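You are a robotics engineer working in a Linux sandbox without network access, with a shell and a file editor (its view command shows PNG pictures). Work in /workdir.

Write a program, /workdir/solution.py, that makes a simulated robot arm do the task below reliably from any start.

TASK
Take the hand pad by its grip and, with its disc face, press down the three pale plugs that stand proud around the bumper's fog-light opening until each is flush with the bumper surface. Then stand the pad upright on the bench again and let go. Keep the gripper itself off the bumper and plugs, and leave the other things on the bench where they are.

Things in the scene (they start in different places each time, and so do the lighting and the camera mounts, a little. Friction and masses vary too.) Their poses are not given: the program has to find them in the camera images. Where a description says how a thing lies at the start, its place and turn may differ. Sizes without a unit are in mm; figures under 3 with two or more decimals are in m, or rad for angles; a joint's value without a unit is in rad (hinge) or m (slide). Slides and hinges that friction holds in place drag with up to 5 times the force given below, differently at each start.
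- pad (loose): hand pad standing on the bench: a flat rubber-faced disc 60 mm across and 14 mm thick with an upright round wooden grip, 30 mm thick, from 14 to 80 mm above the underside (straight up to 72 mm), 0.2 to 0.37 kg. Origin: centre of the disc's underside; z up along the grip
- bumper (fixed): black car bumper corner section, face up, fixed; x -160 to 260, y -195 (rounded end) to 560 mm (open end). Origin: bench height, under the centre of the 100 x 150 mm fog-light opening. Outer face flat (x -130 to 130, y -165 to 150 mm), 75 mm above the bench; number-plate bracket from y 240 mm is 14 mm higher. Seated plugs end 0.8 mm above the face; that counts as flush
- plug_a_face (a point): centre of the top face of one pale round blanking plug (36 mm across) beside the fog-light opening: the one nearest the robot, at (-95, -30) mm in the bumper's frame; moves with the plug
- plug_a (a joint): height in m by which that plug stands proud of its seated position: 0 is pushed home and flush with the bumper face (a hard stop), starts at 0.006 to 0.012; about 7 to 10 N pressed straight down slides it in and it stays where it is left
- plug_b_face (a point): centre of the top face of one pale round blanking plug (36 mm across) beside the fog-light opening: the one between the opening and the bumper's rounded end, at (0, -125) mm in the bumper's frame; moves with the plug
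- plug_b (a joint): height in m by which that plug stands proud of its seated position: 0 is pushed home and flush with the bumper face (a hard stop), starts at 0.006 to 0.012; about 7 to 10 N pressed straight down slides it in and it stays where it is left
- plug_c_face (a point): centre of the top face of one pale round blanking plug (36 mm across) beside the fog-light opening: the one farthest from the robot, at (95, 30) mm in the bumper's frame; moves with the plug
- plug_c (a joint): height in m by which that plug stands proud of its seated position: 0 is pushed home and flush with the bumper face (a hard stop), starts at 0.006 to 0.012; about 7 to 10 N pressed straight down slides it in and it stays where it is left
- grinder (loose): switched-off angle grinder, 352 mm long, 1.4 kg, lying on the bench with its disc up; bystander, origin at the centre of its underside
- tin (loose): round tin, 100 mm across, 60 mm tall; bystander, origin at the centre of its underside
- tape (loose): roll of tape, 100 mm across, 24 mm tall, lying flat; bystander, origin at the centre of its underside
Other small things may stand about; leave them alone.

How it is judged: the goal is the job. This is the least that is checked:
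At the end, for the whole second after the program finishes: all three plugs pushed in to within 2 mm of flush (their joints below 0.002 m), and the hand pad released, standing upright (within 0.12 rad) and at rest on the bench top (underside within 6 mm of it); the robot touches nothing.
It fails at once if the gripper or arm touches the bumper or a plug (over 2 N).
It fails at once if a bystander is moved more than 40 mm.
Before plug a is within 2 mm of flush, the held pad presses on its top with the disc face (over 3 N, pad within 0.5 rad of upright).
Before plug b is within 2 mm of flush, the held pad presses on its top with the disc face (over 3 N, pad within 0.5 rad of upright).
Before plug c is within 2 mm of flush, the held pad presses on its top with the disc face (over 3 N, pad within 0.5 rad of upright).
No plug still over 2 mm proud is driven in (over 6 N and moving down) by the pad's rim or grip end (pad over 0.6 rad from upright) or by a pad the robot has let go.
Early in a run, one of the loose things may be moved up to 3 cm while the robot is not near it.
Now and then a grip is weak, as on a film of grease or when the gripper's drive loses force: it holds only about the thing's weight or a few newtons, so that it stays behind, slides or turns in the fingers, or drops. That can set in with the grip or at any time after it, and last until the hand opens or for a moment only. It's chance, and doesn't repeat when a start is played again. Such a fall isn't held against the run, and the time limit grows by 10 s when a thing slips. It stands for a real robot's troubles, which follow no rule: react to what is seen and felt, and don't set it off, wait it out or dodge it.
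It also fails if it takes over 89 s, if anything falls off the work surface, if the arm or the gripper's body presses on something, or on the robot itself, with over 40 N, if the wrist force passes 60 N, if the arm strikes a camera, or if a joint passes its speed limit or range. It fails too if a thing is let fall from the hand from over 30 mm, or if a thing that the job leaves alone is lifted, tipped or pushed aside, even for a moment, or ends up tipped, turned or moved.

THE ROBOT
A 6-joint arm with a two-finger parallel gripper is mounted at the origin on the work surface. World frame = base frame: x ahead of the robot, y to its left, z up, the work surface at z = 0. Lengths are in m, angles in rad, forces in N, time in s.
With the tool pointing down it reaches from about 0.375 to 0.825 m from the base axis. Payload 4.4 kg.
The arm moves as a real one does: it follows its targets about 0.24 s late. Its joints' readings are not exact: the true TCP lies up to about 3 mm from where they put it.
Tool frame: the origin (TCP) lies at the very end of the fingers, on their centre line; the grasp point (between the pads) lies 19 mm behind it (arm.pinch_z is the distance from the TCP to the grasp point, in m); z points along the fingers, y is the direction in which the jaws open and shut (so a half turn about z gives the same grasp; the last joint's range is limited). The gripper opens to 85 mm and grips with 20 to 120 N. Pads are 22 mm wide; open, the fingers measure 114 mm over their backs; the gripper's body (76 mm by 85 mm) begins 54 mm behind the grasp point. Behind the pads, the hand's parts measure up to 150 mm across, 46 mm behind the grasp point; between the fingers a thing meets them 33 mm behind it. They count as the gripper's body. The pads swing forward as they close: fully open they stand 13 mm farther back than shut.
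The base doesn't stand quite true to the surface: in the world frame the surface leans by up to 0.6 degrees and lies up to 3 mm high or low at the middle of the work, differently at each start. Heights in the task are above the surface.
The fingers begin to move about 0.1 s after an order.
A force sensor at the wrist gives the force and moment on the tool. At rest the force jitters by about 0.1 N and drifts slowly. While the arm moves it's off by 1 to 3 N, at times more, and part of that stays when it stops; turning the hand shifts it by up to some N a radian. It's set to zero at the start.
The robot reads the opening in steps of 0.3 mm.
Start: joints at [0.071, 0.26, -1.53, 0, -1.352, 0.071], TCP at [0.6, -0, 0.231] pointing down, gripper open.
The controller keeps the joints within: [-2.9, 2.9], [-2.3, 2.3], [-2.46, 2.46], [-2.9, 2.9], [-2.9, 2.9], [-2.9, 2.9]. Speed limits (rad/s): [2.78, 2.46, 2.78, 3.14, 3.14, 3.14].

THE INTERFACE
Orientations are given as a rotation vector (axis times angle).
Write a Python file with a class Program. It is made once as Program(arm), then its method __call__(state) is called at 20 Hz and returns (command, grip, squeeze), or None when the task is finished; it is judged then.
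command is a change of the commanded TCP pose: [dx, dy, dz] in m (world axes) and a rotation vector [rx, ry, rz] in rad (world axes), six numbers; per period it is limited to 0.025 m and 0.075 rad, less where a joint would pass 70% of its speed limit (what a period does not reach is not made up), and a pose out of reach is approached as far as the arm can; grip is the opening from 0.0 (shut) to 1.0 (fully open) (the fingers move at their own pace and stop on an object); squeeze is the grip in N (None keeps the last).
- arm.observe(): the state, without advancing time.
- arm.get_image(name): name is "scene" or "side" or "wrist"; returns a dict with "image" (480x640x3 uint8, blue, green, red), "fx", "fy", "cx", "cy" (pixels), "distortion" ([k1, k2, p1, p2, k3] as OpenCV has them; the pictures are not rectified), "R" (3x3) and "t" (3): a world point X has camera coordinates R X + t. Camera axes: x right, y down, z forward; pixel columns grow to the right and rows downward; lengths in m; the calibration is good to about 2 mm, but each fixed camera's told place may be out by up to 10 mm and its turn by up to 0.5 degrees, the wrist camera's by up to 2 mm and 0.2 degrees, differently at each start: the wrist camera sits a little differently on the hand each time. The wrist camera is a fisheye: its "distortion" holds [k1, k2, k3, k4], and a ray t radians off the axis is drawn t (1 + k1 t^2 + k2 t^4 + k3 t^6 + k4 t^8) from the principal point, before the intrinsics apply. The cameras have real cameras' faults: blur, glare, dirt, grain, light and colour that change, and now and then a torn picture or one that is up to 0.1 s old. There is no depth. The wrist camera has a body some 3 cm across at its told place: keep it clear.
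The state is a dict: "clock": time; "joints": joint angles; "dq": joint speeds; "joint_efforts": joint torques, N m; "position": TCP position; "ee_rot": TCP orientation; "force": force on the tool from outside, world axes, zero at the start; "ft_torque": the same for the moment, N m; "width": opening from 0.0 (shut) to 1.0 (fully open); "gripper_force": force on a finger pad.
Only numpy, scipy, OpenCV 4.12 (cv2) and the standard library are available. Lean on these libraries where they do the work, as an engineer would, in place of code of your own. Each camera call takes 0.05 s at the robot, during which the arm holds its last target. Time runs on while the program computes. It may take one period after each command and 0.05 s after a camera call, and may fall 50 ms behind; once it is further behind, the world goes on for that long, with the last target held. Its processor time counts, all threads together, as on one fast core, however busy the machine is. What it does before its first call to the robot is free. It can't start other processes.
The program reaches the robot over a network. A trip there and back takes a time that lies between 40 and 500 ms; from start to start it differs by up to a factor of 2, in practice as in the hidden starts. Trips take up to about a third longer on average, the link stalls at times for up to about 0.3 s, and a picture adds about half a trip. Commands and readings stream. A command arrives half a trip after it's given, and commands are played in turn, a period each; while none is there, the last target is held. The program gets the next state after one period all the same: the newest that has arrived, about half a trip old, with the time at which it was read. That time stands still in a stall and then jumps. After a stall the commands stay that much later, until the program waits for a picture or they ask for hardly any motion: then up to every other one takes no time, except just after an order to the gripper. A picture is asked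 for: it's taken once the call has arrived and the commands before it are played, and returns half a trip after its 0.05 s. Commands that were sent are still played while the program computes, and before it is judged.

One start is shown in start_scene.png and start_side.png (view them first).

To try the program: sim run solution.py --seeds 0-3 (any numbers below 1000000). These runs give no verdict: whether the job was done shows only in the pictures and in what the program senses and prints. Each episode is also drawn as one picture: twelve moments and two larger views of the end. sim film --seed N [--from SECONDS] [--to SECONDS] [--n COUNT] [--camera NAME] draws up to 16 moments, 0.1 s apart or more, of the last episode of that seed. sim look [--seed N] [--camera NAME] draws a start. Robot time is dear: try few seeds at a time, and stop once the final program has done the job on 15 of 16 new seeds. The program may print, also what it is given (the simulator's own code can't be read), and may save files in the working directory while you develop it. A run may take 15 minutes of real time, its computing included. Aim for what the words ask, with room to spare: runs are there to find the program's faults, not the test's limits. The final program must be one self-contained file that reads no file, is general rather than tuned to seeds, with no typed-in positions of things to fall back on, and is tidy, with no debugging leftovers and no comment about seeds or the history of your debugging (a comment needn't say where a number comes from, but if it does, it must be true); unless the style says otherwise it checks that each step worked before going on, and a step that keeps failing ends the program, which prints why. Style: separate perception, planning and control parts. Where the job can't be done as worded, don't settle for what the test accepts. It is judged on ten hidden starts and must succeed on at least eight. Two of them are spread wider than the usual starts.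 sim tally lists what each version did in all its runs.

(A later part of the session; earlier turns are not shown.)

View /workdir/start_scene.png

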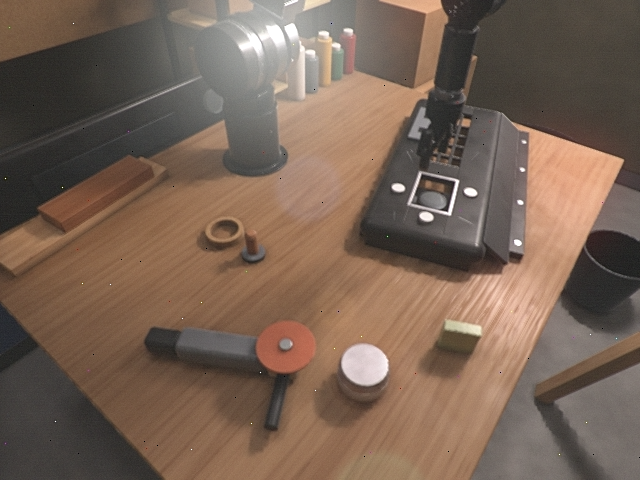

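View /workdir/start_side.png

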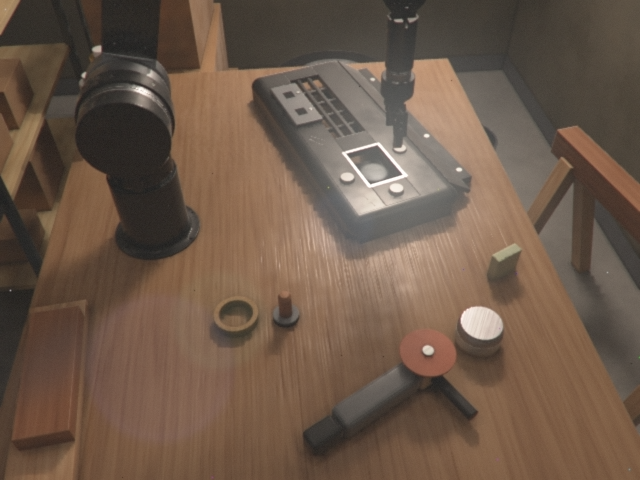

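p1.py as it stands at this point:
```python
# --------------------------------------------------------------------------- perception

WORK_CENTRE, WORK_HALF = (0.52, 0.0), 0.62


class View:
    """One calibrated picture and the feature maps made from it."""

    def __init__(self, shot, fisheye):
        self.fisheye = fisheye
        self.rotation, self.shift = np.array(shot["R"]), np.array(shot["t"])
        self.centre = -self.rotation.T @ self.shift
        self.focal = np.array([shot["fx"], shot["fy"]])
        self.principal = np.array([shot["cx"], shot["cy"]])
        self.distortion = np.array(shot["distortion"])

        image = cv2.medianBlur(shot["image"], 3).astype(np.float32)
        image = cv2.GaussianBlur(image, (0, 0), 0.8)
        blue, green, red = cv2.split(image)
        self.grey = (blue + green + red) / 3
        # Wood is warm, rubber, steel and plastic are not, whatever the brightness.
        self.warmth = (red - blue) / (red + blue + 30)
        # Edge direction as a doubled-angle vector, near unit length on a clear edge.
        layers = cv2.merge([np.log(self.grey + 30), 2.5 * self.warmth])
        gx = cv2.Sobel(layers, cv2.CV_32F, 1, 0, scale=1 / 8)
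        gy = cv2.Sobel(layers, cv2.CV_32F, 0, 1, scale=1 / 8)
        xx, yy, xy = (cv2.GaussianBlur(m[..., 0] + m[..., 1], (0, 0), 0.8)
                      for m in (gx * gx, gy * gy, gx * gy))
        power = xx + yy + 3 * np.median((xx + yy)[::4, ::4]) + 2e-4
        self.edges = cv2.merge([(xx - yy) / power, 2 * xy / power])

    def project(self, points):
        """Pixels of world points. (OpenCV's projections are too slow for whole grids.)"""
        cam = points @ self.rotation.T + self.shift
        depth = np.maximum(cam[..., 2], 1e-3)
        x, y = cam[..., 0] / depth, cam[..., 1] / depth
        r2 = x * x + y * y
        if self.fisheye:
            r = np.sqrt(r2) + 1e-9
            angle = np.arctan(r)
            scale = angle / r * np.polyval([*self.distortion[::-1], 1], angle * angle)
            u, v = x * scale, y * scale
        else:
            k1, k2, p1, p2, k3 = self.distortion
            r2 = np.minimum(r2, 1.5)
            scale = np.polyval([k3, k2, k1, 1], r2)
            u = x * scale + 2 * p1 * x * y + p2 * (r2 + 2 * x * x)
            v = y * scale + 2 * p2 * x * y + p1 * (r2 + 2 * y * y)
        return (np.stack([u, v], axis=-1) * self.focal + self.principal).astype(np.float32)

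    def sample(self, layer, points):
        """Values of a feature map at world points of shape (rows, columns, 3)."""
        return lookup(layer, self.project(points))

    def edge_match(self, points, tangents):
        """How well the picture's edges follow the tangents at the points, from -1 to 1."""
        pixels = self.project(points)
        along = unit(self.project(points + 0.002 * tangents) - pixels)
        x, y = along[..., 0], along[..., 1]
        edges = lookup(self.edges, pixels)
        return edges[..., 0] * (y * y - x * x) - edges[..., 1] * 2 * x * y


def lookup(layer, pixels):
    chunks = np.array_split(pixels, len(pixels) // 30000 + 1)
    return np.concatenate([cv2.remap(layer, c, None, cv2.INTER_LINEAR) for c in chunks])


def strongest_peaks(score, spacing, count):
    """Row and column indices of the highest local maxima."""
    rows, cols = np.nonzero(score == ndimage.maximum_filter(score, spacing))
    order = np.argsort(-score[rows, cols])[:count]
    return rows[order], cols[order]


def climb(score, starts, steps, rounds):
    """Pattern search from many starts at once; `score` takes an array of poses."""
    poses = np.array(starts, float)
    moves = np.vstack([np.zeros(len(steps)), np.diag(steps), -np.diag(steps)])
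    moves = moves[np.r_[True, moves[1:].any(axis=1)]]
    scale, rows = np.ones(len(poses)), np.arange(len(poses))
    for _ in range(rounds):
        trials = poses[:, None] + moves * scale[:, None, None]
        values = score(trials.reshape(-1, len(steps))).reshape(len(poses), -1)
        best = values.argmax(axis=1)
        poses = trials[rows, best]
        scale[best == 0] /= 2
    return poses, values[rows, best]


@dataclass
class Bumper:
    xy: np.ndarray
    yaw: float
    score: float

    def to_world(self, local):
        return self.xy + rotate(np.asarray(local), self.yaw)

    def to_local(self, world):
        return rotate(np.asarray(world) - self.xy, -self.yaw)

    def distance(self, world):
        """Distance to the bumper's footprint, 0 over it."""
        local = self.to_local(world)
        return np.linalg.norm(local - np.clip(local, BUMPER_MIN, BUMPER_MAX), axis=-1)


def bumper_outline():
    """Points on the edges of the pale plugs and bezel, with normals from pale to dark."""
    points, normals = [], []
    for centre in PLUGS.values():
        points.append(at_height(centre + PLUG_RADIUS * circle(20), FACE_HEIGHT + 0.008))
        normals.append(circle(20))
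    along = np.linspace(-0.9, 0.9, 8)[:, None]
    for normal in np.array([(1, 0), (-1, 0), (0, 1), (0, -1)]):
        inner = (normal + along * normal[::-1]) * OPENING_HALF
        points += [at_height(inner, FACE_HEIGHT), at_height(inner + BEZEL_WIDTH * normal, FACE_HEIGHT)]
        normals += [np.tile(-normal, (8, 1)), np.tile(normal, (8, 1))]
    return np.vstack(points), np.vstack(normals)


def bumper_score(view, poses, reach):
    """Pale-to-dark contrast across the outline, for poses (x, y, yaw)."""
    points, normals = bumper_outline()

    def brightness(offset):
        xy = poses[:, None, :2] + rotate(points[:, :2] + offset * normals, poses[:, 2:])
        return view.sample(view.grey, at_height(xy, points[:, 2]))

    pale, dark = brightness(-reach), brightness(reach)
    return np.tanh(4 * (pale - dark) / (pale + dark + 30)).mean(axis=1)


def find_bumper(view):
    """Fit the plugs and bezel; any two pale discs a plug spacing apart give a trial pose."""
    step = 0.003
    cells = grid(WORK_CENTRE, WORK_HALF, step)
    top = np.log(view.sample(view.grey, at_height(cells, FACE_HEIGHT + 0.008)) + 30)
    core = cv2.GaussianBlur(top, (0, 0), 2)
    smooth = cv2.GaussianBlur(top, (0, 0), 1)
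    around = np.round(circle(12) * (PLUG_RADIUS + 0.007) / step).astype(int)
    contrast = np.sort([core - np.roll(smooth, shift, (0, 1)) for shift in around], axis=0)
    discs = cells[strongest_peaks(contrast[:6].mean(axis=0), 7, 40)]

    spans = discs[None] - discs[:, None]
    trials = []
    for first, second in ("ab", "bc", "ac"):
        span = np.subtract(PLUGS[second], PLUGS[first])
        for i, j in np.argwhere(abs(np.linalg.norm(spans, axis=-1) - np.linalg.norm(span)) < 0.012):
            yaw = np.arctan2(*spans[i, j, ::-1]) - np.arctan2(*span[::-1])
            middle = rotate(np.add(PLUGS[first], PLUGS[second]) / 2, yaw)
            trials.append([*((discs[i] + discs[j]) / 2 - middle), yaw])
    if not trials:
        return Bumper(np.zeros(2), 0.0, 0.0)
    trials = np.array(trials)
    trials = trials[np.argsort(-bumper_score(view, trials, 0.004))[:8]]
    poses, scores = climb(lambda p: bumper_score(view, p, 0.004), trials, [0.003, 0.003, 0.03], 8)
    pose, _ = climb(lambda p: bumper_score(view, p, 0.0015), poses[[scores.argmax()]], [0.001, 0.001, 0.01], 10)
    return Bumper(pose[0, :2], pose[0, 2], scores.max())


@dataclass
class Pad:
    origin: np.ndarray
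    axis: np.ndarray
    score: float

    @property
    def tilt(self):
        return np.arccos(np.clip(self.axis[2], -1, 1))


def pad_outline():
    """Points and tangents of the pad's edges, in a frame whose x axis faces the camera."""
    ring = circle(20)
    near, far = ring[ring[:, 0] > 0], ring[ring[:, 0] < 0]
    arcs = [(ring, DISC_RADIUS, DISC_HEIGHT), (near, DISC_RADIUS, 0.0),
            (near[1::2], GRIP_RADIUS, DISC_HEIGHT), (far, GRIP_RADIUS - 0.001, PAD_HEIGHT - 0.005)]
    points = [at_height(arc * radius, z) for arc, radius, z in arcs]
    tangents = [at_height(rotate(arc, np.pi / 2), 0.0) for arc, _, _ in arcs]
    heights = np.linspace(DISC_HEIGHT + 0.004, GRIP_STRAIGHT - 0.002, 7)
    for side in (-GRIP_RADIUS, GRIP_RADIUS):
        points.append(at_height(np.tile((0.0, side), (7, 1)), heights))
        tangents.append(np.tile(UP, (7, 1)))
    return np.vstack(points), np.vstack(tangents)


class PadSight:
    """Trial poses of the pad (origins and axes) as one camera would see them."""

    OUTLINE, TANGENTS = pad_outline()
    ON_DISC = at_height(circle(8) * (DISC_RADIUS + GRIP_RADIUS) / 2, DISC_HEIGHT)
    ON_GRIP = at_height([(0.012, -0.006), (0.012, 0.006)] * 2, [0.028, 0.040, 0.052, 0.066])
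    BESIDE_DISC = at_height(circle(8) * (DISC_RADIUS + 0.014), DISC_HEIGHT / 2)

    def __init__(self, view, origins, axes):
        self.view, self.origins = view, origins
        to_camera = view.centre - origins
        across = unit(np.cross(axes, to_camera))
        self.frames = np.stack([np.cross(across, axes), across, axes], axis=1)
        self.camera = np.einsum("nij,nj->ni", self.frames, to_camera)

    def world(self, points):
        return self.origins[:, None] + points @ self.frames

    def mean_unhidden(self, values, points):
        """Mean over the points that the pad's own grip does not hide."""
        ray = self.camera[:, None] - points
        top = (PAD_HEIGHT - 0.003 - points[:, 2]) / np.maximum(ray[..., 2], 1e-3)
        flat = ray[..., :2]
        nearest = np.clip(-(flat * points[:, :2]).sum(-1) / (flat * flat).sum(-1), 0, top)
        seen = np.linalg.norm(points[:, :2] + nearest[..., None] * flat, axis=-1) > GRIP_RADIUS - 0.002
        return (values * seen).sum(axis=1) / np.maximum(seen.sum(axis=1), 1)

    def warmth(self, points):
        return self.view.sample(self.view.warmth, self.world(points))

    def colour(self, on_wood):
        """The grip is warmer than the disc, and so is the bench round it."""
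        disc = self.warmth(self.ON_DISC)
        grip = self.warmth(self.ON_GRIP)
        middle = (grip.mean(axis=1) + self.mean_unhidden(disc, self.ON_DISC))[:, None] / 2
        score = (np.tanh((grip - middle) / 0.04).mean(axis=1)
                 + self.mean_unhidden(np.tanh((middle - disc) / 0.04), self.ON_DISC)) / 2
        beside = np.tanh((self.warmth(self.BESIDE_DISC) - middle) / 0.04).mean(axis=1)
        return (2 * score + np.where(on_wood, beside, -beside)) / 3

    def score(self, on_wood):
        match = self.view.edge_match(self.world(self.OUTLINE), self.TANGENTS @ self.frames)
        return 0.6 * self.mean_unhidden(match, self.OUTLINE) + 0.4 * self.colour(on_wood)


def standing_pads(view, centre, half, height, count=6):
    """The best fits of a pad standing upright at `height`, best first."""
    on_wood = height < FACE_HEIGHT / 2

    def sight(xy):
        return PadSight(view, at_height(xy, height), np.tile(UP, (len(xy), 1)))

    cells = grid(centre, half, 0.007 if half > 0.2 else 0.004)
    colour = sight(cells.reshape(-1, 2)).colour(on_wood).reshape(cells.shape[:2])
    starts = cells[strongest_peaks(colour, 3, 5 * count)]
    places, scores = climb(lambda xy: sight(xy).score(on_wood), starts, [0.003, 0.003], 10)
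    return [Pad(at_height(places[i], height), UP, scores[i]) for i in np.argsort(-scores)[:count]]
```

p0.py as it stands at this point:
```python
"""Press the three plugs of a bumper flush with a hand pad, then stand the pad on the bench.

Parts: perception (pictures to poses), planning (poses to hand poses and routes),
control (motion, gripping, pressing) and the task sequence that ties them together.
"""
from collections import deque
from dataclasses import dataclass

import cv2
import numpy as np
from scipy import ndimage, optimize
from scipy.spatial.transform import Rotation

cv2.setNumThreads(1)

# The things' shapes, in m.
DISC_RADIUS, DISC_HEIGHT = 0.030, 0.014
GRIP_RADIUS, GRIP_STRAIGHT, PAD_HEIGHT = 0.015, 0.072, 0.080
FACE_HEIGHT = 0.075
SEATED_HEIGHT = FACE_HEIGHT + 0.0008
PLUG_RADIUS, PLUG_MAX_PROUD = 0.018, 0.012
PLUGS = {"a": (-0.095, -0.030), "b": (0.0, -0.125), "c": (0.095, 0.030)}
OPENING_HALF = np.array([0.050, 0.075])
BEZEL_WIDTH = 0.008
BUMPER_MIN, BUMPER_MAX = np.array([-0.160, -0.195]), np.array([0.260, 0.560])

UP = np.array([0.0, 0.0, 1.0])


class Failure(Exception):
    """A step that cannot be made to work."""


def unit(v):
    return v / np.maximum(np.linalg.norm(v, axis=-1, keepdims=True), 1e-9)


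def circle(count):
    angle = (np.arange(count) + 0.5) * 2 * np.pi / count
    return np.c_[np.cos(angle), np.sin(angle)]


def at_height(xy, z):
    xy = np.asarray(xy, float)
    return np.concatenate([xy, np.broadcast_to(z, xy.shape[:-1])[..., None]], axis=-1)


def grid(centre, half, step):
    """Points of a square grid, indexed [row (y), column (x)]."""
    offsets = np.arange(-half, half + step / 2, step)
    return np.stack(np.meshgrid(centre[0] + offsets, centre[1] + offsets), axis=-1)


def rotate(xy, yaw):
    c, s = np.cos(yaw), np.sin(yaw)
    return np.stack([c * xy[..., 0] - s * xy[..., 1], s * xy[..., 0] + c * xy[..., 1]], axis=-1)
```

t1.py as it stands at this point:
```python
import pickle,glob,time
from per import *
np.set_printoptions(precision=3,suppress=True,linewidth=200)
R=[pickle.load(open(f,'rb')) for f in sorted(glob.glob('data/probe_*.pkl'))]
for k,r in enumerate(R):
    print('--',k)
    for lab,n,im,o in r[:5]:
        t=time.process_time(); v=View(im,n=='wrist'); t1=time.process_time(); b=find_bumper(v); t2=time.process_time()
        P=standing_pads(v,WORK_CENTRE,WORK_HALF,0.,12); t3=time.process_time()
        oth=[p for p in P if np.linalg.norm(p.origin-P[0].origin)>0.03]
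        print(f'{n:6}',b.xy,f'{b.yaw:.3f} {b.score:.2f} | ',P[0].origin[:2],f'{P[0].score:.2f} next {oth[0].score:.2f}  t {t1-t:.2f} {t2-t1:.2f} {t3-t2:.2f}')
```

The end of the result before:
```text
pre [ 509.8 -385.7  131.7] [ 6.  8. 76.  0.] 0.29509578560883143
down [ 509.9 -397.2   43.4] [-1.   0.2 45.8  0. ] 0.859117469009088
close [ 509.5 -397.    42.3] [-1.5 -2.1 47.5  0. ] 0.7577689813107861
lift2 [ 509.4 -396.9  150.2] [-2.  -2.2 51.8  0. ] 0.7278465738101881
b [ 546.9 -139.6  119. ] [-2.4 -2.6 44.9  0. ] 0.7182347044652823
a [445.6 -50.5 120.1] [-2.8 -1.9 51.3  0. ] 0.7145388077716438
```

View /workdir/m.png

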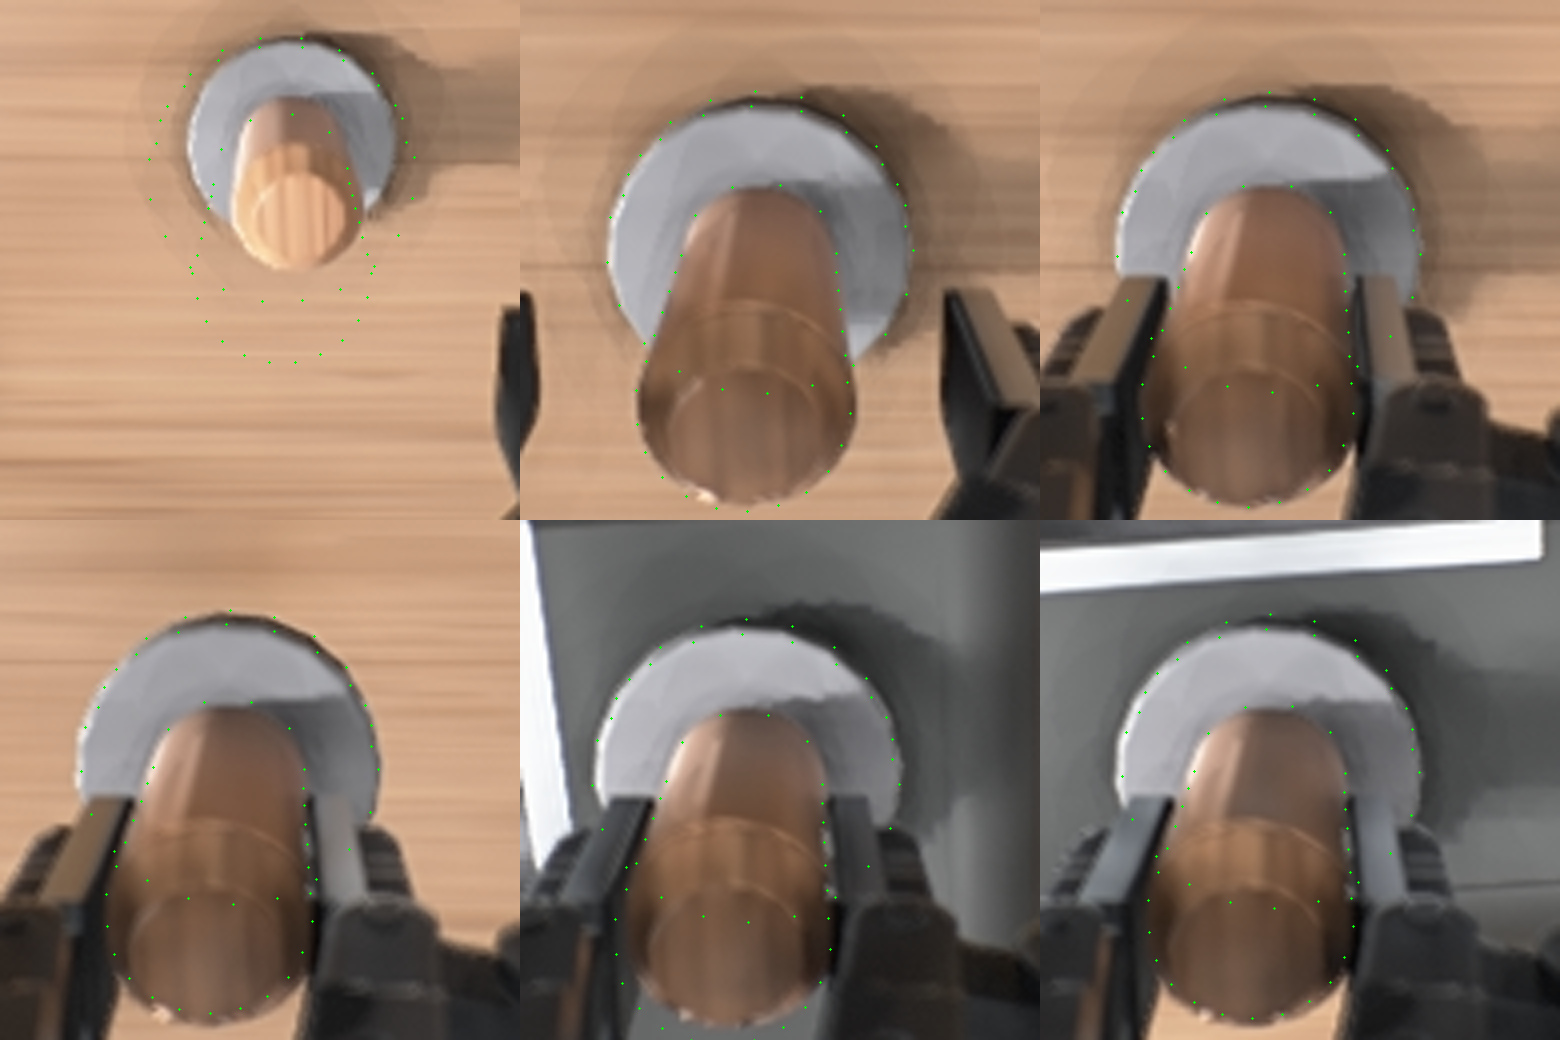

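```bash
cd /workdir; python3 - <<'E'
s=open('p1.py').read()
a=s.index('def find_bumper'); b=s.index('@dataclass\nclass Pad')
s=s[:a]+'''def fit_bumper(view, trials):
    """Refine the most promising of the trial poses and return the best."""
    trials = trials[np.argsort(-bumper_score(view, trials, 0.004))[:8]]
    poses, scores = climb(lambda p: bumper_score(view, p, 0.004), trials, [0.003, 0.003, 0.03], 8)
    best = poses[[scores.argmax()]]
    (pose,), _ = climb(lambda p: bumper_score(view, p, 0.0015), best, [0.001, 0.001, 0.01], 10)
    return Bumper(pose[:2], pose[2], float(scores.max()))


def bumper_trials(view):
    """Any two pale discs that lie a plug spacing apart give a trial pose."""
    step = 0.003
    cells = grid(WORK_CENTRE, WORK_HALF, step)
    top = np.log(view.sample(view.grey, at_height(cells, PLUG_TYPICAL_TOP)) + 30)
    core = cv2.GaussianBlur(top, (0, 0), 2)
    smooth = cv2.GaussianBlur(top, (0, 0), 1)
    around = np.round(circle(12) * (PLUG_RADIUS + 0.007) / step).astype(int)
    contrast = np.sort([core - np.roll(smooth, shift, (0, 1)) for shift in around], axis=0)
    discs = cells[strongest_peaks(contrast[:6].mean(axis=0), 7, 40)]

    spans = discs[None] - discs[:, None]
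    lengths = np.linalg.norm(spans, axis=-1)
    trials = []
    for first, second in ("ab", "bc", "ac"):
        span = PLUGS[second] - PLUGS[first]
        for i, j in np.argwhere(abs(lengths - np.linalg.norm(span)) < 0.012):
            yaw = np.arctan2(*spans[i, j, ::-1]) - np.arctan2(*span[::-1])
            middle = rotate((PLUGS[first] + PLUGS[second]) / 2, yaw)
            trials.append([*((discs[i] + discs[j]) / 2 - middle), yaw])
    return np.reshape(trials, (-1, 3))


def refit_bumper(view, guess):
    """Fit the bumper near a pose that another camera gave."""
    places = grid(guess.xy, 0.024, 0.004).reshape(-1, 2)
    return fit_bumper(view, at_height(places, guess.yaw))


def find_bumper(views):
    """The bumper pose that the views together support best, or None."""
    trials = [(view, bumper_trials(view)) for view in views]
    fits = [fit_bumper(view, poses) for view, poses in trials if len(poses)]
    return best_supported(fits, 0.035)


def best_supported(fits, radius):
    """Of one fit a view, the best one in the strongest group that agree on the place."""
    groups = [[other for other in fits if np.linalg.norm(other.xy - fit.xy) < radius] for fit in fits]
    group = max(groups, key=lambda g: sum(fit.score ** 2 for fit in g), default=[])
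    return max(group, key=lambda fit: fit.score, default=None)


'''+s[b:]
s=s.replace("FACE_HEIGHT + 0.008","PLUG_TYPICAL_TOP")
a=s.index('@dataclass\nclass Pad'); b=s.index('def pad_outline')
s=s[:a]+'''@dataclass
class Pad:
    """The pad standing upright with its underside at `height`."""
    xy: np.ndarray
    height: float
    score: float


'''+s[b:]
s=s.replace('''    """Trial poses of the pad (origins and axes) as one camera would see them."""''','''    """Trial places of the standing pad, as one camera would see them."""''')
s=s.replace('''    def __init__(self, view, origins, axes):
        self.view, self.origins = view, origins
        to_camera = view.centre - origins
''','''    def __init__(self, view, places, height):
        self.view, self.origins = view, at_height(places, height)
        self.on_wood = height < FACE_HEIGHT / 2
        to_camera = view.centre - self.origins
        axes = np.broadcast_to(UP, to_camera.shape)
''')
s=s.replace("def colour(self, on_wood)","def colour(self)").replace("np.where(on_wood, beside, -beside)","(beside if self.on_wood else -beside)").replace("def score(self, on_wood)","def score(self)").replace("self.colour(on_wood)","self.colour()")
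s=s.replace("The grip is warmer than the disc, and so is the bench round it.","The grip is warmer than the disc, as is the bench round it, but not the bumper.")
s=s[:s.index('def standing_pads')]+'''def fit_pad(view, centre, half, height, allowed):
    """The best fit of a pad standing at `height` on the allowed places of a square."""
    cells = grid(centre, half, 0.007 if half > 0.2 else 0.004)
    places = allowed(cells)
    if not places.any():
        return Pad(np.asarray(centre), height, 0.0)
    colour = np.full(places.shape, -2.0)
    colour[places] = PadSight(view, cells[places], height).colour()
    peaks = strongest_peaks(colour, 3, 30)
    starts = cells[peaks][places[peaks]]
    fits, scores = climb(lambda xy: PadSight(view, xy, height).score(), starts, [0.003, 0.003], 12)
    return Pad(fits[scores.argmax()], height, float(scores.max()))


def find_pad(views, bumper, centre=WORK_CENTRE, half=WORK_HALF, on_bumper=False):
    """The pad standing on the bench (or, if asked, on the bumper too), or None."""
    supports = [(0.0, lambda xy: bumper.distance(xy) > 0)]
    if on_bumper:
        supports.append((FACE_HEIGHT + 0.003, lambda xy: bumper.distance(xy) == 0))
    fits = [max((fit_pad(view, centre, half, *support) for support in supports), key=lambda fit: fit.score)
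            for view in views]
    return best_supported([fit for fit in fits if fit.score > PAD_MIN_SCORE], 0.05)


def tall_things(views, bumper, cells):
    """Which cells may hold something as high as the fingers: no view sees wood there."""
    occupied = np.ones(cells.shape[:2], bool)
    for view in views:
        warmth = view.sample(view.warmth, at_height(cells, 0.05))
        wood = np.percentile(warmth, 65)
        occupied &= abs(warmth - wood) > 0.35 * abs(wood)
    return occupied | (bumper.distance(cells) == 0)


class HeldPadGauge:
    """Watches, in the wrist picture, the line where the wooden grip meets the grey disc.

    The line moves when the pad slides or turns in the fingers.
    """

    SHIFTS = np.arange(-0.016, 0.016, 0.0002)

    def __init__(self, view, pad, yaw):
        arc = rotate(np.array([GRIP_RADIUS, 0.0]), yaw + np.linspace(-0.6, 0.6, 9))
        forward = rotate(np.array([1.0, 0.0]), yaw)
        places = pad.xy + arc + self.SHIFTS[:, None, None] * forward
        self.pixels = view.project(at_height(places, pad.height + DISC_HEIGHT))
        to_camera = view.centre - at_height(pad.xy + GRIP_RADIUS * forward, pad.height + DISC_HEIGHT)
        self.sag_per_shift = to_camera[2] / (to_camera[:2] @ forward)
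        self.reference = self.line(view)

    def line(self, view):
        profile = lookup(view.warmth, self.pixels).mean(axis=1)
        fall = -ndimage.gaussian_filter1d(profile, 5, order=1)
        index = fall.argmax()
        return self.SHIFTS[index] if fall[index] > 0.0015 else None

    def sag(self, view):
        """How far the pad seems to have slid out of the hand; 0 if glare hides the line."""
        line = self.line(view)
        if line is None or self.reference is None:
            return 0.0
        return (line - self.reference) * self.sag_per_shift


'''
s=s.replace("WORK_CENTRE, WORK_HALF = (0.52, 0.0), 0.62\n","WORK_CENTRE, WORK_HALF = (0.52, 0.0), 0.62   # the square that is searched\nPAD_MIN_SCORE = 0.52\n")
open('p1.py','w').write(s)
s=open('p0.py').read()
s=s.replace("from scipy import ndimage, optimize\nfrom scipy.spatial.transform import Rotation\n","from scipy import ndimage\n")
s=s.replace("PLUG_RADIUS, PLUG_MAX_PROUD = 0.018, 0.012\n","PLUG_RADIUS, PLUG_MIN_PROUD, PLUG_MAX_PROUD = 0.018, 0.006, 0.012\nPLUG_TYPICAL_TOP = FACE_HEIGHT + 0.008\n")
s=s.replace('''PLUGS = {"a": (-0.095, -0.030), "b": (0.0, -0.125), "c": (0.095, 0.030)}''','''PLUGS = {"a": np.array([-0.095, -0.030]), "b": np.array([0.0, -0.125]), "c": np.array([0.095, 0.030])}''')
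s=s.replace('''def unit(v)''','''class Slip(Exception):
    """The pad has moved in the fingers, or left them."""


def unit(v)''')
open('p0.py','w').write(s)
E
cat > p2.py <<'E'
# --------------------------------------------------------------------------- planning

REACH = (0.385, 0.810)
HOLD_HEIGHT = 0.042     # of the TCP above the held pad's underside
LOOK_HEIGHT = 0.135     # of the TCP above the underside of a pad that is looked at
CARRY_HEIGHT = 0.172    # of the TCP: the fingers pass over a pad that falls on the bumper
SEARCH_HEIGHT = 0.250
HAND_HALF = np.array([0.020, 0.065])


def reachable(xy):
    return unit(xy) * np.clip(np.linalg.norm(xy), *REACH)


def bumper_viewpoints(bumper):
    """TCP places that show all plugs past the fingers, each with the glare somewhere else."""
    offsets = [(-0.08, -0.08), (-0.10, 0.08), (-0.02, -0.02)]
    return [at_height(reachable(bumper.xy + offset), SEARCH_HEIGHT) for offset in offsets]


def grasp_yaw(views, bumper, pad, yaw_now):
    """The turn of the hand that keeps the fingers farthest from tall neighbours."""
    cells = grid(pad.xy, 0.13, 0.005)
    near = cells[tall_things(views, bumper, cells)] - pad.xy
    near = near[np.linalg.norm(near, axis=1) > DISC_RADIUS + 0.015]
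    yaws = np.radians(np.arange(-90, 91, 15))
    local = rotate(near, -yaws[:, None])
    gaps = np.linalg.norm(np.maximum(abs(local) - HAND_HALF, 0), axis=-1)
    crowding = np.exp(-gaps / 0.012).sum(axis=1)
    return yaws[np.argmin(crowding + 1.5 * abs(yaws - yaw_now))]


def press_place(bumper, name):
    """Over the plug, a little to the side away from the bezel."""
    return bumper.to_world(PLUGS[name] + 0.002 * unit(PLUGS[name]))


def carry_route(bumper, start, goal):
    """Waypoints at carrying height that take the pad round the opening, not over it."""
    lane = PLUGS["b"][1]
    ends = bumper.to_local([start, goal])
    corners = [(np.clip(x, PLUGS["a"][0], PLUGS["c"][0]), lane)
               for x, y in ends if y > lane + 0.03]
    places = [reachable(bumper.to_world(corner)) for corner in corners]
    return list(at_height([start, *places, goal], CARRY_HEIGHT))


def timed_path(points, speed, min_periods=0):
    """One position a period along a polyline, with a soft start, stop and corners."""
    points = np.array(points)
    along = np.r_[0, np.cumsum(np.linalg.norm(np.diff(points, axis=0), axis=1))]
    periods = max(int(np.ceil(along[-1] / speed / PERIOD)), min_periods, 1)
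    stations = np.linspace(0, along[-1], periods + 1)
    path = np.stack([np.interp(stations, along, column) for column in points.T], axis=1)
    ramp = 4 if along[-1] > 0.05 else 2
    path = np.pad(path, ((ramp, ramp), (0, 0)), mode="edge")
    return ndimage.uniform_filter1d(path, 2 * ramp + 1, axis=0, mode="nearest")[1:]


# --------------------------------------------------------------------------- control

PERIOD = 0.05
FREE_SPEED, CARRY_SPEED, NEAR_SPEED, TOUCH_SPEED = 0.32, 0.22, 0.10, 0.012
TURN_SPEED = 1.1
OPEN = 0.75
SOFT_GRIP, FIRM_GRIP = 20.0, 120.0
HELD_WIDTH = (0.024 / 0.085, 0.034 / 0.085)
TOUCH_FORCE = 4.5
BUMP_FORCE = 15.0


class Hand:
    """Motions of the arm and gripper, written as generators of one command a period."""

    def __init__(self, state):
        self.state = state
        self.target = np.array(state["position"], float)
        self.yaw = 0.0
        self.opening, self.squeeze = 1.0, SOFT_GRIP
        self.holding = False
        self.delay = 0.6    # from a command to the reading that shows it

    @property
    def position(self):
        return np.asarray(self.state["position"])

    @property
    def force(self):
        return np.asarray(self.state["force"])

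    def has_pad(self):
        return HELD_WIDTH[0] < self.state["width"] < HELD_WIDTH[1]

    def grip_is_weak(self):
        return self.state["gripper_force"] < 0.7 * self.squeeze

    def step(self, shift=(0.0, 0.0, 0.0), turn=0.0):
        self.target = self.target + shift
        self.yaw += turn
        yield np.r_[shift, 0.0, 0.0, turn], self.opening, self.squeeze
        if self.holding and not self.has_pad():
            self.holding = False
            raise Slip("the pad left the fingers")

    def wait(self, seconds, until=lambda: False):
        for _ in range(round(seconds / PERIOD)):
            if until():
                return
            yield from self.step()

    def move(self, waypoints, speed, yaw=None, settle=True):
        """Follow the waypoints through free space."""
        turn = 0.0 if yaw is None else yaw - self.yaw
        start = self.target
        path = timed_path([start, *waypoints], speed, int(abs(turn) / TURN_SPEED / PERIOD))
        errors = []
        for point in path:
            yield from self.step(point - self.target, turn / len(path))
            errors.append(self.target - self.position)
            self.check_free()
        if settle:
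            errors += yield from self.settle()
            span = self.target - start
            if span @ span > 0.15 ** 2:
                self.delay = float(np.clip(np.sum(errors @ span) / (span @ span) * PERIOD, 0.4, 1.0))

    def settle(self):
        """Wait until the arm stands at its target; returns the errors seen meanwhile."""
        errors = []
        for _ in range(round(2.5 / PERIOD)):
            errors.append(self.target - self.position)
            if np.linalg.norm(errors[-1]) < 0.003 and np.abs(self.state["dq"]).max() < 0.02:
                return errors
            yield from self.step()
            self.check_free()
        if np.linalg.norm(errors[-1]) > 0.006:
            raise Failure(f"the arm cannot reach {np.round(self.target, 3)}")
        return errors

    def check_free(self):
        if np.linalg.norm(self.force) > BUMP_FORCE and self.position[2] > self.target[2] + 0.003:
            raise Bump("the hand met something on its way")

    def close(self):
        """Grip softly, since the closing fingers push the pad down on its support."""
        self.opening, self.squeeze = 0.0, SOFT_GRIP
        yield from self.wait(2.0, lambda: self.state["gripper_force"] > SOFT_GRIP / 2
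                             and self.state["width"] < HELD_WIDTH[1])
        yield from self.wait(0.15)
        self.holding = self.has_pad()

    def release(self):
        self.holding = False
        self.opening, self.squeeze = OPEN, SOFT_GRIP
        yield from self.wait(2.0, lambda: self.state["width"] > OPEN - 0.1)
        if self.state["width"] < OPEN - 0.1:
            raise Failure("the gripper does not open")


class Descent:
    """Lowers the held pad so that the force stays under a limit despite the loop's delay.

    The arm acts as a spring, so commands that do not show in the readings yet are counted
    as the force that they would add against a hard stop.
    """

    def __init__(self, hand):
        self.hand = hand
        self.hanging = hand.force[2]
        self.stiffness = 21e3 * (0.44 / np.linalg.norm(hand.target[:2])) ** 1.5
        self.pending = deque(maxlen=round((hand.delay + 0.1) / PERIOD))
        self.free_height = hand.position[2]     # the last height read without contact
        self.touch_height = None
        self.loaded = []                        # (height, force) since the touch

    @property
    def height(self):
        return self.hand.position[2]

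    @property
    def load(self):
        return np.linalg.norm(self.hand.force)

    @property
    def travel(self):
        return 0.0 if self.touch_height is None else self.touch_height - self.height

    def sliding_force(self):
        """The force under which the hand last kept going down, or None."""
        forces = [f for z, f in self.loaded if 0.0008 < z - self.height < 0.0035]
        return float(np.median(forces)) if len(forces) >= 3 else None

    def advance(self, limit, highest_stop):
        """One period down; no hard stop lies above TCP height `highest_stop`."""
        hand, clock = self.hand, self.hand.state["clock"]
        room = max(self.height - highest_stop, 0.0) + (limit - self.load) / self.stiffness
        drop = min(room - sum(self.pending), 1.5 * room / self.pending.maxlen, TOUCH_SPEED * PERIOD)
        drop = max(drop, 0.0) if self.load < limit + 2 else -0.0001
        self.pending.append(drop)
        yield from hand.step((0.0, 0.0, -drop))
        while hand.state["clock"] == clock:     # a stalled link: send nothing blind
            yield from hand.step()

        if hand.force[2] - self.hanging > TOUCH_FORCE:
            if self.touch_height is None:
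                self.touch_height = self.free_height
            self.loaded.append((self.height, self.load))
        elif self.touch_height is None:
            self.free_height = self.height


def press_home(hand, seat, doubt, untouched):
    """Press the plug under the pad to its hard stop and return the TCP's height there.

    `seat` is the TCP height expected at the stop, good to `doubt`. An `untouched` plug
    still has at least its least travel to go.
    """
    descent = Descent(hand)
    deadline = hand.state["clock"] + 25.0
    limit = 46.0
    while hand.state["clock"] < deadline:
        if hand.grip_is_weak():
            raise Slip("the grip went weak while pressing")
        if descent.height < seat - doubt or descent.travel > PLUG_MAX_PROUD + 0.003:
            raise Slip("the pad slid up between the fingers")

        sliding = descent.sliding_force() if descent.travel > PLUG_MIN_PROUD - 0.0015 else None
        if sliding is not None:
            limit = np.clip(sliding + 12, 46, 54)
            enough = min(max(sliding + 15, 32), limit - 4)
        else:
            if descent.load > limit - 4 and (untouched or descent.height > seat + doubt / 2):
                limit = 54.0    # a stiff plug
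            enough = limit - (4 if limit < 54 else 2)
        if descent.load > enough:
            return descent.height

        highest_stop = seat + doubt
        if untouched:
            highest_stop = max(descent.free_height - PLUG_MIN_PROUD + 0.0005, seat - 0.001)
        yield from descent.advance(limit, highest_stop)
    raise Failure("a plug does not come to its stop")


def touch_down(hand, highest, lowest):
    """Lower the pad until it rests on its support, between two TCP heights."""
    if hand.target[2] > highest + 0.004:
        yield from hand.move([at_height(hand.target[:2], highest + 0.004)], NEAR_SPEED)
    descent = Descent(hand)
    while descent.touch_height is None and descent.height > lowest:
        if hand.target[2] < lowest - 0.006:
            break
        yield from descent.advance(28.0, highest)
    yield from unload(hand)


def unload(hand):
    """Take the target back to where the hand is, so that it no longer pushes."""
    yield from hand.step((0.0, 0.0, max(hand.position[2] - hand.target[2] - 0.001, 0.0)))


E
cat > p3.py <<'E'
# --------------------------------------------------------------------------- task

MAX_GRIPS = 6
MAX_PRESSES = 3
MAX_SAG = 0.008


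class Program:
    def __init__(self, arm):
        self.arm = arm
        self.hand = None
        self.steps = self.run()
        self.fixed_views = []
        self.bumper = None
        self.pad = None             # where the pad last stood
        self.home = None            # its place on the bench and the hand's yaw there
        self.gauge = None
        self.seat = None            # TCP height with the held pad on a seated plug
        self.doubt = None           # how far off that may be
        self.presses = dict.fromkeys(PLUGS, 0)
        self.disturbed = set()      # plugs that may be partly in already
        self.seated = []

    def __call__(self, state):
        if self.hand is None:
            self.hand = Hand(state)
        self.hand.state = state
        return next(self.steps, None)

    def report(self, text):
        print(f"{self.hand.state['clock']:5.1f} s  {text}")

    def look(self, camera="wrist"):
        return View(self.arm.get_image(camera), fisheye=camera == "wrist")

    def run(self):
        try:
            yield from self.survey()
            yield from self.work()
            self.report("done: three plugs seated, the pad stands on the bench")
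        except Failure as failure:
            self.report(f"gave up: {failure}")

    def survey(self):
        """Find the bumper exactly and the pad roughly."""
        for _ in range(3):
            self.fixed_views = [self.look("scene"), self.look("side")]
            wrist = self.look()
            rough = find_bumper([*self.fixed_views, wrist])
            if rough and rough.score > 0.35:
                self.pad = find_pad([*self.fixed_views, wrist], rough)
                if self.pad:
                    break
        else:
            raise Failure("cannot see both the bumper and the pad")

        fits = [refit_bumper(wrist, rough)]
        for viewpoint in bumper_viewpoints(rough):
            if fits[-1].score > 0.65:
                break
            yield from self.hand.move([viewpoint], FREE_SPEED)
            fits.append(refit_bumper(self.look(), rough))
            if sum(fit.score > 0.4 for fit in fits) >= 2:
                break
        self.bumper = best_supported(fits, 0.006)
        if self.bumper.score < 0.3:
            raise Failure("the wrist camera cannot make out the plugs")
        self.report(f"bumper at {self.bumper.xy.round(3)}, turned {self.bumper.yaw:.2f}, "
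                    f"fit {self.bumper.score:.2f}")

    def work(self):
        """Do what is left of the job, gripping the pad anew after every slip."""
        for _ in range(MAX_GRIPS):
            try:
                yield from self.locate_pad()
                if len(self.seated) == len(PLUGS) and self.pad.height == 0:
                    return
                yield from self.pick_up()
                for name in PLUGS:
                    if name not in self.seated:
                        yield from self.press(name)
                yield from self.put_back()
            except (Slip, Bump) as trouble:
                self.report(str(trouble))
                yield from self.let_go()
        raise Failure("the pad keeps slipping")

    def locate_pad(self):
        """Bring the open hand over the pad and fix the pad's place with the wrist camera."""
        hand = self.hand
        for _ in range(4):
            if self.pad is None:
                yield from self.search_pad()
            guess = self.pad
            above = at_height(guess.xy, guess.height + LOOK_HEIGHT)
            yaw = hand.yaw
            if guess.height == 0 and len(self.seated) < len(PLUGS):
                yaw = grasp_yaw(self.fixed_views, self.bumper, guess, hand.yaw)
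            route = [above]
            if np.linalg.norm(guess.xy - hand.target[:2]) > 0.03:
                level = max(above[2], CARRY_HEIGHT)
                route = [at_height(hand.target[:2], max(level, hand.target[2])), at_height(guess.xy, level), above]
            yield from hand.move(route, FREE_SPEED, yaw)
            self.pad = find_pad([self.look()], self.bumper, guess.xy, 0.07, on_bumper=guess.height > 0)
            if self.pad and np.linalg.norm(self.pad.xy - guess.xy) < 0.02:
                self.report(f"pad at {self.pad.xy.round(3)}, height {self.pad.height:.3f}, fit {self.pad.score:.2f}")
                return
        raise Failure("cannot fix the pad's place")

    def search_pad(self):
        """Look for a pad that fell, near the hand first and then everywhere."""
        hand = self.hand
        yield from hand.move([at_height(hand.target[:2], SEARCH_HEIGHT)], FREE_SPEED)
        wrist = self.look()
        self.pad = find_pad([wrist], self.bumper, hand.target[:2], 0.19, on_bumper=True)
        if self.pad is None or self.pad.score < 0.65:
            self.fixed_views = [self.look("scene"), self.look("side")]
            self.pad = find_pad([*self.fixed_views, wrist], self.bumper, on_bumper=True)
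        if self.pad is None:
            raise Failure("the pad is nowhere to be seen standing; it may have fallen over")

    def pick_up(self):
        hand, pad = self.hand, self.pad
        self.doubt = 0.007
        if pad.height == 0:
            self.home = (pad.xy, hand.yaw)
        else:
            under = [name for name in PLUGS if name not in self.seated and np.linalg.norm(
                self.bumper.to_local(pad.xy) - PLUGS[name]) < DISC_RADIUS + PLUG_RADIUS]
            self.disturbed.update(under)
            pad.height = SEATED_HEIGHT + (PLUG_MAX_PROUD / 2 if under else 0.0)
            self.doubt = 0.010 if under else 0.007

        hand.opening = OPEN
        yield from hand.move([at_height(pad.xy, pad.height + PAD_HEIGHT + 0.02),
                              at_height(pad.xy, pad.height + HOLD_HEIGHT)], NEAR_SPEED)
        yield from hand.close()
        if not hand.holding:
            raise Slip("the fingers did not close on the grip")
        self.seat = hand.position[2] - pad.height + SEATED_HEIGHT
        self.gauge = HeldPadGauge(self.look(), pad, hand.yaw)

        yield from hand.move([hand.target + 0.012 * UP], NEAR_SPEED, settle=False)
        hand.squeeze = FIRM_GRIP
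        yield from hand.wait(1.5, lambda: not hand.grip_is_weak())
        self.check_hold()

    def check_hold(self):
        if self.hand.grip_is_weak():
            raise Slip("the grip is weak")
        sag = self.gauge.sag(self.look())
        if abs(sag) > MAX_SAG:
            raise Slip(f"the pad has moved in the fingers, as if by {1000 * sag:.0f} mm")

    def carry(self, goal, yaw=None):
        self.pad = None
        route = carry_route(self.bumper, self.hand.target[:2], goal)
        yield from self.hand.move(route[:1], CARRY_SPEED, settle=False)
        yield from self.hand.move(route[1:], CARRY_SPEED, yaw)

    def press(self, name):
        hand = self.hand
        if self.presses[name] == MAX_PRESSES:
            raise Failure(f"plug {name} does not go in")
        place = press_place(self.bumper, name)
        yield from self.carry(place)
        self.pad = Pad(place, SEATED_HEIGHT, 1.0)
        self.check_hold()
        yield from hand.move([at_height(place, self.seat + PLUG_MAX_PROUD + self.doubt + 0.002)], NEAR_SPEED)

        untouched = name not in self.disturbed
        self.disturbed.add(name)
        self.presses[name] += 1
        stop = yield from press_home(hand, self.seat, self.doubt, untouched)
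        if stop > self.seat + self.doubt:
            raise Slip(f"plug {name} stopped {1000 * (stop - self.seat):.0f} mm too high")
        self.report(f"plug {name} seated, {1000 * (stop - self.seat):+.1f} mm from the expected height")
        self.seated.append(name)
        self.seat, self.doubt = stop, 0.0045

    def put_back(self):
        place, yaw = self.home
        yield from self.carry(place, yaw)
        self.pad = Pad(place, 0.0, 1.0)
        self.doubt = 0.007
        yield from self.let_go()

    def let_go(self):
        """Stand the pad on what is under it if it is still held, then open the hand."""
        hand = self.hand
        yield from unload(hand)
        try:
            if hand.holding and self.pad is not None:
                yield from self.set_down()
        except Slip as slip:
            self.report(str(slip))
        yield from hand.release()

    def set_down(self):
        hand = self.hand
        hand.squeeze = SOFT_GRIP
        sag = self.gauge.sag(self.look())
        if hand.force[2] > 1.0:
            return
        lowest = self.seat - SEATED_HEIGHT + self.pad.height - self.doubt
        highest = lowest + 2 * self.doubt + max(sag, 0.0) * 1.3
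        if self.pad.height > 0:
            highest += PLUG_MAX_PROUD
        yield from touch_down(hand, highest, lowest + min(max(sag, -0.004), 0.0))
E
python3 - <<'E'
s=open('/workdir/p0.py').read()
s=s.replace('''def unit(v)''','''class Bump(Exception):
    """An unexpected contact."""


def unit(v)''')
open('/workdir/p0.py','w').write(s)
E
cat > dbg.txt <<'E'

import pickle,time
_P=Program
class Program(_P):
    def __init__(s,arm):
        super().__init__(arm); s.tag=str(int(time.time()*1000)%10**8); s.f=open(f'data/run_{s.tag}.pkl','wb'); print(s.tag)
        global press_home
        ph=press_home
        def wrapped(hand,*a):
            s.ph='press'; t=hand.state['clock']
            try: return (yield from ph(hand,*a))
            finally: s.ph=''
        press_home=wrapped; s.ph=''
        adv=Descent.advance
        def a2(d,*a): s.d=d; return adv(d,*a)
        Descent.advance=a2
        sg=HeldPadGauge.sag
        def s2(g,v):
            r=sg(g,v); print(f'         sag {r*1e3:.1f} ref {g.reference} line {g.line(v)}'); return r
        HeldPadGauge.sag=s2
    def report(s,t):
        if 'seated,' in t and 'plug ' in t: t+=f' [travel {s.d.travel*1e3:.1f} slide {s.d.sliding_force()} load {s.d.load:.0f} delay {s.hand.delay:.2f}]'
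        if 'pad at' in t: t+=f' yaw {s.hand.yaw:.2f}'
        super().report(t)
    def __call__(s,st):
        r=super().__call__(st); pickle.dump((s.ph,s.hand.target.copy(),st),s.f); s.f.flush(); return r
    def look(s,camera='wrist'):
        im=s.arm.get_image(camera); pickle.dump(('',camera,im,s.hand.state),s.f); return View(im,camera=='wrist')
E
cat > mk.sh <<'E'
cat p0.py p1.py p2.py p3.py > solution.py; cat solution.py dbg.txt > dev.py
E
sh mk.sh
cat > t1.py <<'E'
import pickle,glob,time
from solution import *
np.set_printoptions(precision=3,suppress=True,linewidth=200)
R=[pickle.load(open(f,'rb')) for f in sorted(glob.glob('data/probe_*.pkl'))]
out=[]
for k,r in enumerate(R):
    t=time.process_time(); V=[View(im,n=='wrist') for lab,n,im,o in r[:4]]
    b=find_bumper(V[:3]); p=find_pad(V[:3],b); t=time.process_time()-t
    f=[refit_bumper(v,b) for v in V[2:]]
    y=grasp_yaw(V[:2],b,p,0)
    print(k,[f'{x.xy} {x.yaw:.3f} {x.score:.2f}' for x in [b]+f],p.xy,f'{p.score:.2f} yaw {y:.2f} t {t:.2f}')
    c=grid(p.xy,.13,.001); im=lookup(r[3][2]['image'],V[3].project(at_height(c,.05)))
    o=tall_things(V[:2],b,c); im[o]=im[o]//2+np.array([127,0,0],'u1')
    d=rotate(np.array([0,65.]),y); cv2.line(im,tuple((130+d).astype(int)),tuple((130-d).astype(int)),(0,255,0),2); out.append(im)
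cv2.imwrite('m.png',np.vstack([np.hstack(out[i:i+5]) for i in (0,5,10)]))
E
OMP_NUM_THREADS=1 python3 t1.py
```

View /workdir/m.png

```text
0 ['[0.56  0.055] -0.247 0.80', '[0.56  0.055] -0.246 0.80', '[0.56  0.055] -0.244 0.59'] [ 0.399 -0.408] 0.86 yaw -0.79 t 0.97
1 ['[0.572 0.028] -0.228 0.77', '[0.572 0.025] -0.233 0.53', '[0.573 0.025] -0.235 0.49'] [ 0.564 -0.27 ] 0.78 yaw 1.31 t 0.90
2 ['[0.492 0.179] -0.158 0.66', '[0.488 0.195] -0.150 0.60', '[0.488 0.196] -0.153 0.83'] [ 0.38  -0.238] 0.81 yaw -0.79 t 0.96
3 ['[0.559 0.182] 0.040 0.74', '[0.548 0.171] 0.030 0.39', '[0.55  0.172] 0.024 0.79'] [ 0.528 -0.304] 0.86 yaw -0.79 t 0.89
4 ['[0.542 0.209] -0.047 0.56', '[0.547 0.205] -0.061 0.44', '[0.549 0.206] -0.062 0.35'] [ 0.459 -0.407] 0.88 yaw -0.79 t 0.96
5 ['[0.514 0.105] 0.517 0.76', '[0.514 0.105] 0.517 0.76', '[0.515 0.104] 0.522 0.70'] [ 0.327 -0.297] 0.74 yaw -0.52 t 0.91
6 ['[0.514 0.11 ] -0.324 0.76', '[0.514 0.115] -0.332 0.70', '[0.516 0.114] -0.334 0.79'] [ 0.521 -0.249] 0.85 yaw -1.31 t 0.94
7 ['[0.51  0.144] -0.274 0.55', '[0.512 0.134] -0.285 0.50', '[0.516 0.137] -0.282 0.43'] [ 0.485 -0.303] 0.89 yaw -0.79 t 0.96
8 ['[0.492 0.135] -0.263 0.61', '[0.493 0.154] -0.269 0.37', '[0.494 0.153] -0.265 0.41'] [ 0.502 -0.31 ] 0.87 yaw -0.79 t 0.94
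9 ['[ 0.537 -0.014] 0.065 0.80', '[ 0.537 -0.014] 0.065 0.80', '[ 0.538 -0.015] 0.068 0.85'] [ 0.507 -0.393] 0.89 yaw -0.26 t 0.88
10 ['[0.543 0.107] 0.176 0.77', '[0.548 0.097] 0.173 0.76', '[0.548 0.096] 0.176 0.48'] [ 0.523 -0.202] 0.89 yaw -1.31 t 0.95
11 ['[0.508 0.111] 0.003 0.76', '[0.519 0.105] -0.012 0.76', '[0.52  0.105] -0.017 0.90'] [ 0.387 -0.279] 0.84 yaw -0.26 t 0.88
12 ['[0.549 0.07 ] 0.100 0.79', '[0.551 0.082] 0.095 0.77', '[0.55 0.08] 0.092 0.73'] [ 0.508 -0.212] 0.83 yaw -1.31 t 0.84
13 ['[0.593 0.063] -0.072 0.76', '[0.59  0.062] -0.077 0.76', '[0.591 0.062] -0.071 0.50'] [ 0.538 -0.392] 0.86 yaw -0.52 t 0.85
14 ['[0.501 0.151] 0.016 0.64', '[0.501 0.151] 0.019 0.64', '[0.501 0.151] 0.015 0.58'] [ 0.387 -0.239] 0.78 yaw 0.00 t 0.89
```

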